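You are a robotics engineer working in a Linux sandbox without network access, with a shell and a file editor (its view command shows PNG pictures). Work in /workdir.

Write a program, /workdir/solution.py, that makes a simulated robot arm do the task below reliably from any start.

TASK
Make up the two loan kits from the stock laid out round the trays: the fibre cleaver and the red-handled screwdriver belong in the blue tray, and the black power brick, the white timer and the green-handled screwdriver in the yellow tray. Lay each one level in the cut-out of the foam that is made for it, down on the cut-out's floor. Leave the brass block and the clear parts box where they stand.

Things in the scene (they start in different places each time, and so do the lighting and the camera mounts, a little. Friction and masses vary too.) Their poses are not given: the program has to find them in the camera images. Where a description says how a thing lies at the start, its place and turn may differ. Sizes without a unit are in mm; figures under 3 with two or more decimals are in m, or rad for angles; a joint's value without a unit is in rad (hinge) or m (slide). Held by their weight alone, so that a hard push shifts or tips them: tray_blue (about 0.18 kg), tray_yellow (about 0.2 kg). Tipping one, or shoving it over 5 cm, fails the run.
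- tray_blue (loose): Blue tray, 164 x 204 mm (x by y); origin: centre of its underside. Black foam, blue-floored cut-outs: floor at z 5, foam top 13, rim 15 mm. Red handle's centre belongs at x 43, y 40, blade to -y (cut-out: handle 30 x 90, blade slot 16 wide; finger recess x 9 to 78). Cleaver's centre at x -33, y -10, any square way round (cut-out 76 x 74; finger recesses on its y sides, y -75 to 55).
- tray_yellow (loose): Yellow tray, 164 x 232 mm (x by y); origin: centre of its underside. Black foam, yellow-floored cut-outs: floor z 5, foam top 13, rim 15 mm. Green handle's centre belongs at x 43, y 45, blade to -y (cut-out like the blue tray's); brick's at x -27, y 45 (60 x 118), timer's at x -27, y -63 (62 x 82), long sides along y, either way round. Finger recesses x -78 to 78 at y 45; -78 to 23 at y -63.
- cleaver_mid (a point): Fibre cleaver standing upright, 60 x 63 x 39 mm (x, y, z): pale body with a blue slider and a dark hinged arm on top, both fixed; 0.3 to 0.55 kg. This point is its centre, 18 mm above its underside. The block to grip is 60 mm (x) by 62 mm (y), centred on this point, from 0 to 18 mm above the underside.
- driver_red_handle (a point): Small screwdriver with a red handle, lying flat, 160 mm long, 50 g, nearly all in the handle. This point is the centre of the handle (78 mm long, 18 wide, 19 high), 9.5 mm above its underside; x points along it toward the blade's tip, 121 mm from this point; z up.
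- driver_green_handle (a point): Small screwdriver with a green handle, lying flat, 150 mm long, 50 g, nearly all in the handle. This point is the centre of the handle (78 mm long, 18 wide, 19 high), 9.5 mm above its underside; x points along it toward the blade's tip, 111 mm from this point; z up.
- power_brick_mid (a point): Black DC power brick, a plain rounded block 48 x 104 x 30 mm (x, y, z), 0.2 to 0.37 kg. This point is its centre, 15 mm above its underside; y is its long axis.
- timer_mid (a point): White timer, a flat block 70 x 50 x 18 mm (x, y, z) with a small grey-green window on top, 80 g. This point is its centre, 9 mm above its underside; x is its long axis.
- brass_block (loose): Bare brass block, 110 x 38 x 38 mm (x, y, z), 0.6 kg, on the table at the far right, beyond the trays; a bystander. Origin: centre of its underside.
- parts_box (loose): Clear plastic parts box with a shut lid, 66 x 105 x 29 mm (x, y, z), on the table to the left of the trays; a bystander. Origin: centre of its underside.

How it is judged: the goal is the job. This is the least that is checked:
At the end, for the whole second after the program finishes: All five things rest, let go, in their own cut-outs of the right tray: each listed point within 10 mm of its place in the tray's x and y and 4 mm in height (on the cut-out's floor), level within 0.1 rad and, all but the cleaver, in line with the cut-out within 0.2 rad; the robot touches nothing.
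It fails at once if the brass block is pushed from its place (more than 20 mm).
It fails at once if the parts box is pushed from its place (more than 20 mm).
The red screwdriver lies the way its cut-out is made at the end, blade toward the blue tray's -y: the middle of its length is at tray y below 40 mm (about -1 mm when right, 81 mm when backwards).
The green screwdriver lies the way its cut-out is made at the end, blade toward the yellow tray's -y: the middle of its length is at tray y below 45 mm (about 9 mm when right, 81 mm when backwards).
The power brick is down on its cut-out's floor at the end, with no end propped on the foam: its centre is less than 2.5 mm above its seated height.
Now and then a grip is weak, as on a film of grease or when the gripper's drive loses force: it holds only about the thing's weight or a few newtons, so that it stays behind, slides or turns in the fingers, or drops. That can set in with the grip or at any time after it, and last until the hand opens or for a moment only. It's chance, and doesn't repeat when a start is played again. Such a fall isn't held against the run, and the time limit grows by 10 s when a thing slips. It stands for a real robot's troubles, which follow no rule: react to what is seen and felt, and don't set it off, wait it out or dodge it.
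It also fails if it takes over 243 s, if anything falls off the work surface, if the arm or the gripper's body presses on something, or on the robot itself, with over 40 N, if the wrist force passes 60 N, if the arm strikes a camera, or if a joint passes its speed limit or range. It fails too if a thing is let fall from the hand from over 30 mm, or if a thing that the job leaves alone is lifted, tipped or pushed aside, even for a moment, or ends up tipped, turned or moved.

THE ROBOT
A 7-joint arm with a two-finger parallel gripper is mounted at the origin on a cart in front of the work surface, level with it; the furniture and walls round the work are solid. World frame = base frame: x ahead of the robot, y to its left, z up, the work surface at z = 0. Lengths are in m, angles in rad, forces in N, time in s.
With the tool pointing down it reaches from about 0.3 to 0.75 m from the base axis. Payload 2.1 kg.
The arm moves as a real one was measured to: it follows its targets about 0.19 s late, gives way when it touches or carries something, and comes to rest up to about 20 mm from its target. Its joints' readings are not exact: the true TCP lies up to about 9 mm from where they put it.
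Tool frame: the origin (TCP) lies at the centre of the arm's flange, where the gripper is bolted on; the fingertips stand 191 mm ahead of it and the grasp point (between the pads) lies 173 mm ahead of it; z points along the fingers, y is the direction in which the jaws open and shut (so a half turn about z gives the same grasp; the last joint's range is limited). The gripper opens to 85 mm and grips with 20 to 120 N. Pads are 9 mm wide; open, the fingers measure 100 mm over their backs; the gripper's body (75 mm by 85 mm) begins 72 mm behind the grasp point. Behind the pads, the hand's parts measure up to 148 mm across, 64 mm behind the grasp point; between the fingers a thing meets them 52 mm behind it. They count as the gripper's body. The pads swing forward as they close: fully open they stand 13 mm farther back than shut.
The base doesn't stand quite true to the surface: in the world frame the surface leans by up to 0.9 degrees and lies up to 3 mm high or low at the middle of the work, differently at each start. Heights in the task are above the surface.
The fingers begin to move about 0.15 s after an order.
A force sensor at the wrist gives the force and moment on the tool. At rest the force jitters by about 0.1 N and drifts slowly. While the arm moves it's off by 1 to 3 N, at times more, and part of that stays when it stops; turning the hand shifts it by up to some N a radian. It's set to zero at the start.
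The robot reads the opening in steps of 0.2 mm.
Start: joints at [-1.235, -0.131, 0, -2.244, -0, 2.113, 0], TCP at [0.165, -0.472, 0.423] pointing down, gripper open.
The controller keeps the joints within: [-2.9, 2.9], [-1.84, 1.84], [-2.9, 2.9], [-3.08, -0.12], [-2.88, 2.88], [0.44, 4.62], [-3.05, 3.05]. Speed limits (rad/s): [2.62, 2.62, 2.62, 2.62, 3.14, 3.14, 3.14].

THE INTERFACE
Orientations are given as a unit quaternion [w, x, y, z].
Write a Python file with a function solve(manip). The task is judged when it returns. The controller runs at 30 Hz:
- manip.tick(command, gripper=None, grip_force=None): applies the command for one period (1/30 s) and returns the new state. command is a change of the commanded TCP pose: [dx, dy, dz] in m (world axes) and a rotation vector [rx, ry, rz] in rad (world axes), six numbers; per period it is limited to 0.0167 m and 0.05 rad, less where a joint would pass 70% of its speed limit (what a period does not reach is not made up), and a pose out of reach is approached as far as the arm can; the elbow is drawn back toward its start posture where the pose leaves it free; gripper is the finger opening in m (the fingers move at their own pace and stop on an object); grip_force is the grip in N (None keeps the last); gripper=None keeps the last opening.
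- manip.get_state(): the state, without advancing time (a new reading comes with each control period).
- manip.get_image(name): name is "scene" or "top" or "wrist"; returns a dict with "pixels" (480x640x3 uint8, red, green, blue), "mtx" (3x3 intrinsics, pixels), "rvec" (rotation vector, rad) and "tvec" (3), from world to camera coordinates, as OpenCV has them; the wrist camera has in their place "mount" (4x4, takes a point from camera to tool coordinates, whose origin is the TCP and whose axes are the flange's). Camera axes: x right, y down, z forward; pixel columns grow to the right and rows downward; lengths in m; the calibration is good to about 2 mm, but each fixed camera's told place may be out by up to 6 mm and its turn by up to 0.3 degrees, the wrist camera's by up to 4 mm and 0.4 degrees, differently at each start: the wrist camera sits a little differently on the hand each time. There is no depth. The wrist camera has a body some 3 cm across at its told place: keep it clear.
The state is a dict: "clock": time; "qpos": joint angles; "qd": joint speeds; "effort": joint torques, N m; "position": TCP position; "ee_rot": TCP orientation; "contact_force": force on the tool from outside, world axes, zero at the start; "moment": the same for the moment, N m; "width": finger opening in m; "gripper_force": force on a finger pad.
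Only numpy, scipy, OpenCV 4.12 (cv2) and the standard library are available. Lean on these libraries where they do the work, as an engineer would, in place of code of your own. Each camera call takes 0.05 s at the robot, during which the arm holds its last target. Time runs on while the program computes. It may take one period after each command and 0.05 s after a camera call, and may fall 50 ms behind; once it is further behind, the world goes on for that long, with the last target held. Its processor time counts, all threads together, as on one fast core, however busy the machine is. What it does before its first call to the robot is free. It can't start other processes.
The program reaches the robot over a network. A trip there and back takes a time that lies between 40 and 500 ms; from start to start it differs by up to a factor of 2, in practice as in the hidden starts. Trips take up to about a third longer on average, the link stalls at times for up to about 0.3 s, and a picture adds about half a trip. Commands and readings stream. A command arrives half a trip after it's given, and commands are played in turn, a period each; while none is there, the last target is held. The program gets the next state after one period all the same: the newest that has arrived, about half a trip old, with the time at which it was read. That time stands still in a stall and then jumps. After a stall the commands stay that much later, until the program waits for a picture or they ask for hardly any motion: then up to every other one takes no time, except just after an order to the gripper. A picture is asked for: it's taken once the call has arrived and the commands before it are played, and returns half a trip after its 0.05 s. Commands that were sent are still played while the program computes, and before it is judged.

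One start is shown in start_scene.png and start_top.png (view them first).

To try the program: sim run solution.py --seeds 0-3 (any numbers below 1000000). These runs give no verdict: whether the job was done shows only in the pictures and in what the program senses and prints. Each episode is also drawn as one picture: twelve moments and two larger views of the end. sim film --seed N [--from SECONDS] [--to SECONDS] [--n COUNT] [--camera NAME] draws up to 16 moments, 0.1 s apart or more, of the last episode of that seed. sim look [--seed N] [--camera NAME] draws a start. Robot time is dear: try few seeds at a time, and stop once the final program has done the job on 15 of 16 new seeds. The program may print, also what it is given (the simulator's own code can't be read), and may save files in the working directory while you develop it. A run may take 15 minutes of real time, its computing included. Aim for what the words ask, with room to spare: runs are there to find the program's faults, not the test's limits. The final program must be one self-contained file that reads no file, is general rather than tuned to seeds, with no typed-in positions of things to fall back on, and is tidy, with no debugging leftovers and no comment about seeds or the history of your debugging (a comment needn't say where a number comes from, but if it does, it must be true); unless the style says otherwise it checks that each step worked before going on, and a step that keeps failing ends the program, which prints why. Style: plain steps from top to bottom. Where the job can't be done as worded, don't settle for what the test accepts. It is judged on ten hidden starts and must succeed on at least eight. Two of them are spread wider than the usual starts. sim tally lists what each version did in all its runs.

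View /workdir/start_scene.png

View /workdir/start_top.png

```bash
cd /workdir; ls -la; sim --help; sim run --help; sim look --help; sim film --help; nproc; python3 -c "import cv2,scipy,numpy;print(cv2.__version__,scipy.__version__,numpy.__version__)"
```

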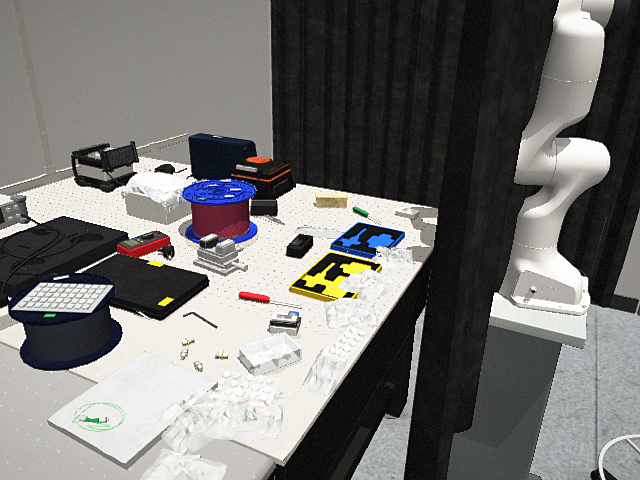

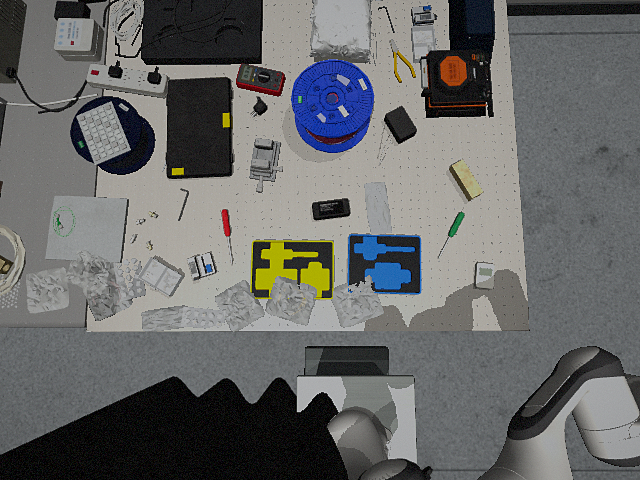

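```text
total 1152
drwxr-xr-x  3 agent agent   4096 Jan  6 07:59 .
drwxr-xr-x 23 root  root    4096 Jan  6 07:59 ..
drwxr-xr-x  2 agent agent   4096 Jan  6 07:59 pics
-rw-r--r--  1 agent agent 570201 Jan  1  1970 start_scene.png
-rw-r--r--  1 agent agent 590599 Jan  1  1970 start_top.png
usage: sim [-h] {run,look,film,tally} ...

positional arguments:
  {run,look,film,tally}

options:
  -h, --help            show this help message and exit
usage: sim run [-h] [--seeds SEEDS] [--film] program

positional arguments:
  program

options:
  -h, --help     show this help message and exit
  --seeds SEEDS
  --film
usage: sim look [-h] [--seed SEED] [--camera CAMERA]

options:
  -h, --help       show this help message and exit
  --seed SEED
  --camera CAMERA
usage: sim film [-h] [--seed SEED] [--from START] [--to STOP] [--n N]
                [--camera CAMERA]

options:
  -h, --help       show this help message and exit
  --seed SEED
  --from START
  --to STOP
  --n N
  --camera CAMERA
4
4.12.0 1.16.1 2.3.5
```

```bash
cd /workdir; for s in 0 1 2 3 4 5 6 7; do sim look --seed $s --camera top; done; sim look --seed 0 --camera wrist; sim look --seed 0; ls pics; sim tally
```

```text
picture: /workdir/pics/look_1.png
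picture: /workdir/pics/look_2.png
picture: /workdir/pics/look_3.png
picture: /workdir/pics/look_4.png
picture: /workdir/pics/look_5.png
picture: /workdir/pics/look_6.png
picture: /workdir/pics/look_7.png
picture: /workdir/pics/look_8.png
picture: /workdir/pics/look_9.png
picture: /workdir/pics/look_10.png
look_1.png
look_10.png
look_2.png
look_3.png
look_4.png
look_5.png
look_6.png
look_7.png
look_8.png
look_9.png
no runs yet
```

```bash
cd /workdir; cat > mont.py <<'E'
import cv2,numpy as np
ims=[cv2.resize(cv2.imread(f'pics/look_{i}.png')[130:350,120:560],None,fx=2,fy=2,interpolation=cv2.INTER_CUBIC) for i in range(1,9)]
print(cv2.imread('pics/look_1.png').shape)
cv2.imwrite('m.png',np.vstack([np.hstack(ims[i:i+2]) for i in range(0,8,2)]))
E
python3 mont.py
```

View /workdir/m.png

View /workdir/pics/look_9.png

```text
(480, 640, 3)
```

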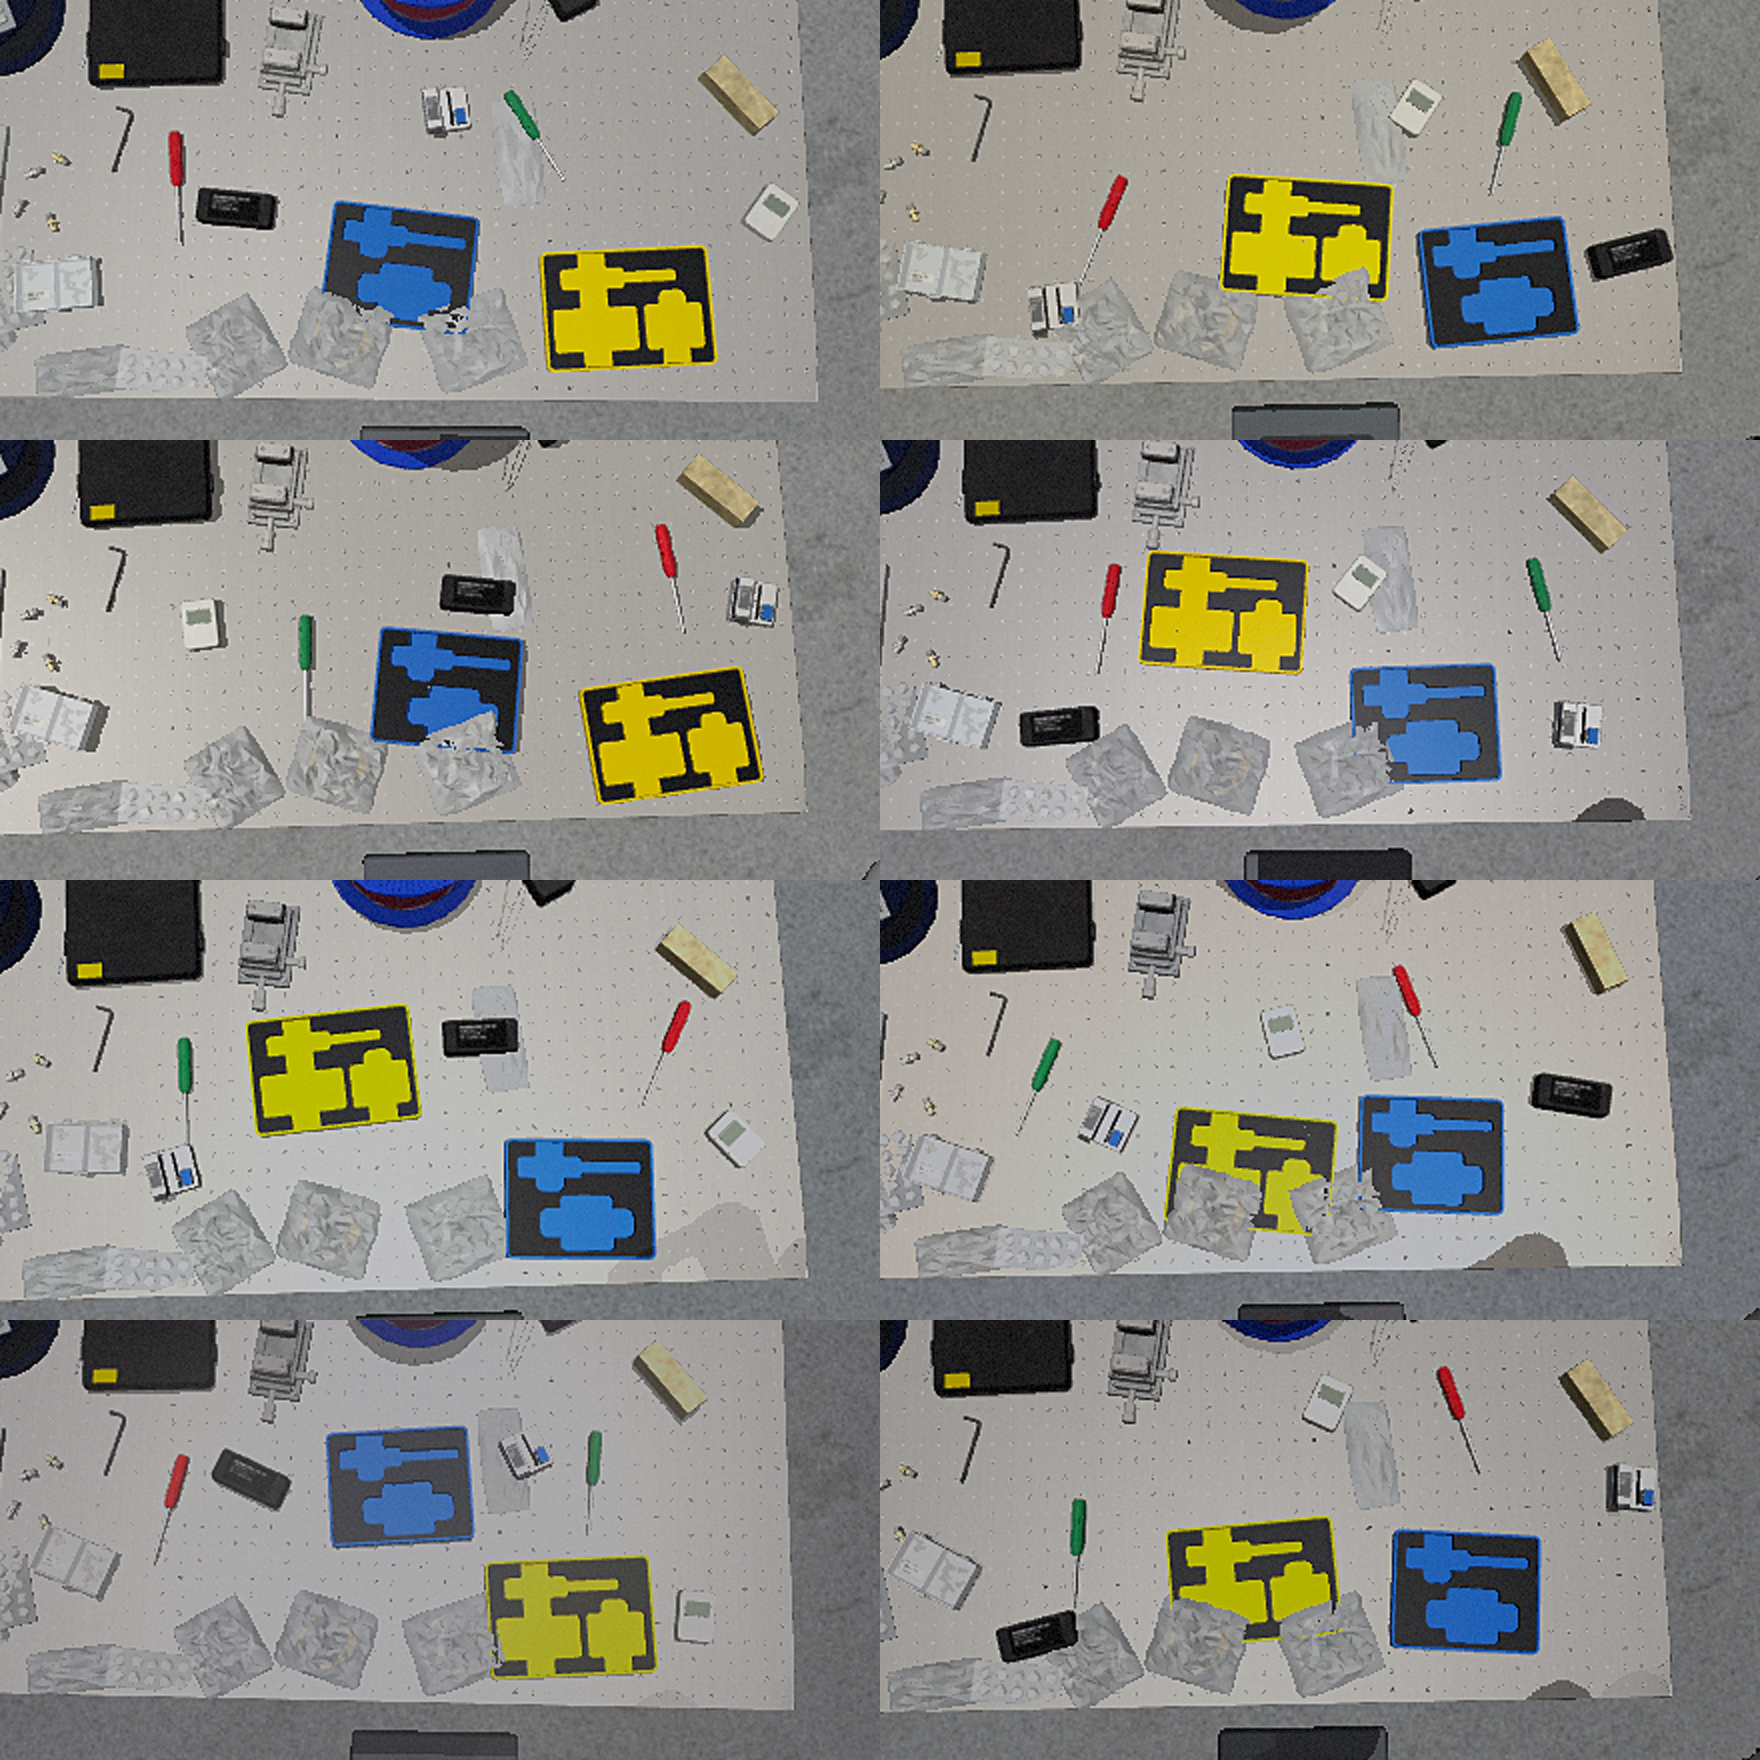

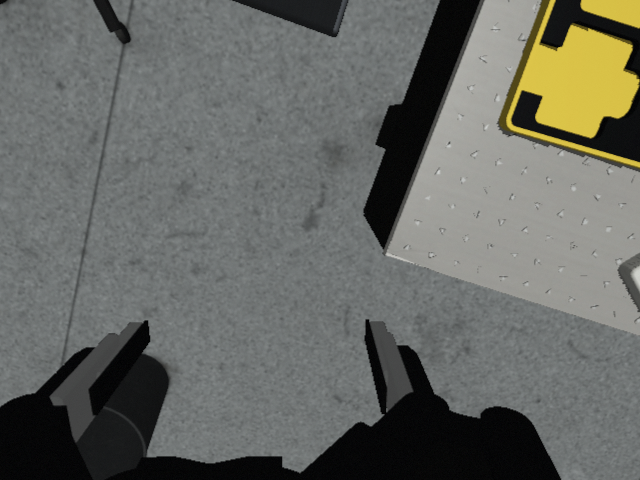

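```bash
cd /workdir; mkdir -p data; cat > probe.py <<'E'
import numpy as np, pickle, time, cv2
from scipy.spatial.transform import Rotation as Rot
def solve(m):
    np.set_printoptions(precision=4,suppress=True,linewidth=150)
    s=m.get_state(); print(s)
    D={'log':[], 'img':[]}
    def snap(n):
        a=m.get_state(); im=m.get_image(n); b=m.get_state()
        D['img'].append((n,im,a,b)); return im
    for n in ('top','scene','wrist'):
        im=snap(n); print(n,{k:v for k,v in im.items() if k!='pixels'})
    p=np.array(s['position']); q=s['ee_rot']; R=Rot.from_quat([*q[1:],q[0]])
    print(R.as_matrix())
    st={'p':p,'R':R}
    def go(p1,yaw,T,g=None):
        R1=Rot.from_euler('z',yaw)*Rot.from_euler('x',np.pi)
        p0,R0=st['p'].copy(),st['R']; dr=(R1*R0.inv()).as_rotvec(); n=int(T*30); u0=0
        for i in range(1,n+1):
            t=i/n;u=t*t*(3-2*t)
            s=m.tick(np.r_[(np.array(p1)-p0)*(u-u0),dr*(u-u0)],g);u0=u
            D['log'].append((p0+(np.array(p1)-p0)*u,yaw,s))
        st['p']=np.array(p1,float);st['R']=R1
        for i in range(40):
            s=m.tick(np.zeros(6),g);D['log'].append((st['p'],yaw,s))
        q=s['ee_rot'];Rm=Rot.from_quat([*q[1:],q[0]])
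        print(p1,yaw,'err',(s['position']-st['p'])*1000,(Rm*R1.inv()).as_rotvec(),s['qpos'],s['contact_force'],s['clock'])
    go([0.42,-0.3,0.42],-0.6,2.5);snap('wrist')
    go([0.45,-0.15,0.42],0,2);snap('wrist')
    go([0.45,0.0,0.42],0,1.5);snap('wrist')
    go([0.45,0.15,0.42],0,1.5);snap('wrist');snap('top');snap('scene')
    go([0.45,0.25,0.34],0,1.5);snap('wrist')
    go([0.45,0.0,0.34],-1.57,2.5);snap('wrist')
    go([0.45,-0.15,0.30],-1.57,1.5);snap('wrist')
    go([0.45,-0.15,0.30],-1.57,.5,0.04);snap('wrist')
    go([0.45,-0.15,0.30],-1.57,.5,0.0);snap('wrist')
    pickle.dump(D,open('data/probe.pkl','wb'))
E
sim run probe.py --seeds 0
```

```text
seed 0: ran (36.7 s, 0.05 s of it while the program computed)
  peaks (forces smoothed over 0.04 s; joint_speed as a share of its limit): {'wrist_N': 0.85, 'joint_speed': 0.2}
  printed:
    {'clock': 0.0, 'qpos': array([-1.235 , -0.1284,  0.0001, -2.2449, -0.    ,  2.1126,  0.0001]), 'qd': array([-0.0009, -0.0004, -0.0006, -0.0001,  0.0005,  0.0015,  0.    ]), 'effort': array([ -0.0683, -26.7064,  -0.1912,  23.5704,   0.6855,   2.5182,  -0.0158]), 'position': array([ 0.1648, -0.4721,  0.4208]), 'ee_rot': array([-0.0011,  0.8153, -0.579 , -0.0016]), 'contact_force': array([0., 0., 0.]), 'moment': array([-0.0019, -0.0012, -0.0029]), 'gripper_force': 0.0, 'width': 0.085466}
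    top {'mtx': array([[482.4314,   0.    , 321.4549],
           [  0.    , 482.4314, 229.555 ],
           [  0.    ,   0.    ,   1.    ]]), 'rvec': array([ 2.1444, -2.1397,  0.151 ]), 'tvec': array([0.0894, 0.5447, 1.2822])}
    scene {'mtx': array([[514.4372,   0.    , 320.6055],
           [  0.    , 514.4372, 238.3518],
           [  0.    ,   0.    ,   1.    ]]), 'rvec': array([ 0.5063, -2.414 ,  1.5109]), 'tvec': array([0.4879, 0.0939, 1.3043])}
    wrist {'mtx': array([[438.6171,   0.    , 315.8759],
           [  0.    , 438.6171, 241.7467],
           [  0.    ,   0.    ,   1.    ]]), 'mount': array([[-0.0005,  0.9591,  0.283 , -0.0785],
           [-1.    , -0.0004, -0.0003, -0.0235],
           [-0.0002, -0.283 ,  0.9591,  0.0189],
           [ 0.    ,  0.    ,  0.    ,  1.    ]])}
    [[ 0.3295 -0.9442 -0.0013]
     [-0.9442 -0.3295  0.0036]
     [-0.0039  0.     -1.    ]]
    [0.42, -0.3, 0.42] -0.6 err [-4.925   4.1144 -2.4379] [ 0.0005  0.0042 -0.0198] [-0.7836 -0.0977  0.161  -2.2176  0.016   2.1175 -0.0119] [-4.2795 -0.4908 -0.0369] 5.4667
    [0.45, -0.15, 0.42] 0 err [ 5.849  -1.8024 -3.9266] [ 0.001   0.0142 -0.0172] [-0.4433 -0.1804  0.1181 -2.3106  0.0207  2.1175 -0.3209] [-7.0779 -3.2033  0.1   ] 9.45
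    [0.45, 0.0, 0.42] 0 err [ 5.3554 -1.9706 -3.2281] [0.0074 0.0135 0.0195] [-0.1619 -0.2588  0.1502 -2.3878  0.053   2.1174 -0.0644] [-7.0991 -3.4595  0.118 ] 12.9417
    [0.45, 0.15, 0.42] 0 err [-5.9287 -3.7326 -2.1621] [0.0049 0.0078 0.0172] [ 0.1389 -0.2251  0.1715 -2.3521  0.053   2.1235  0.2608] [-7.5977 -3.5485  0.2137] 16.4
    [0.45, 0.25, 0.34] 0 err [-4.772  -4.4121 -1.6036] [0.0094 0.0133 0.0138] [ 0.374   0.0068  0.1294 -2.3169  0.0187  2.3164  0.4769] [-7.0723 -3.3959  0.1442] 21.0583
    [0.45, 0.0, 0.34] -1.57 err [ 5.4875 -0.033  -4.7493] [0.0108 0.0247 0.0158] [ 0.1001 -0.1333 -0.1009 -2.4874 -0.0038  2.33    1.5572] [ 2.0983 -0.5641  0.0423] 25.5917
    [0.45, -0.15, 0.3] -1.57 err [-5.5212  3.8752 -0.7241] [-0.0003  0.0112 -0.0181] [-0.1512 -0.0295 -0.1668 -2.4819 -0.0134  2.4422  1.2804] [ 2.0524 -0.7077 -0.162 ] 29.2833
    [0.45, -0.15, 0.3] -1.57 err [-5.5006  3.8089 -0.5482] [-0.0023  0.0114 -0.0176] [-0.2192 -0.0295 -0.0988 -2.4819 -0.0133  2.4422  1.2799] [ 2.292  -0.5322  0.0994] 31.8167
    [0.45, -0.15, 0.3] -1.57 err [-5.549   3.74   -0.5389] [-0.0033  0.0118 -0.0174] [-0.2549 -0.0295 -0.0631 -2.4819 -0.0133  2.4422  1.2797] [ 2.1704 -0.593   0.1827] 34.525
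seed 0 drawn, picture: /workdir/pics/film_1_0.png
1 run
```

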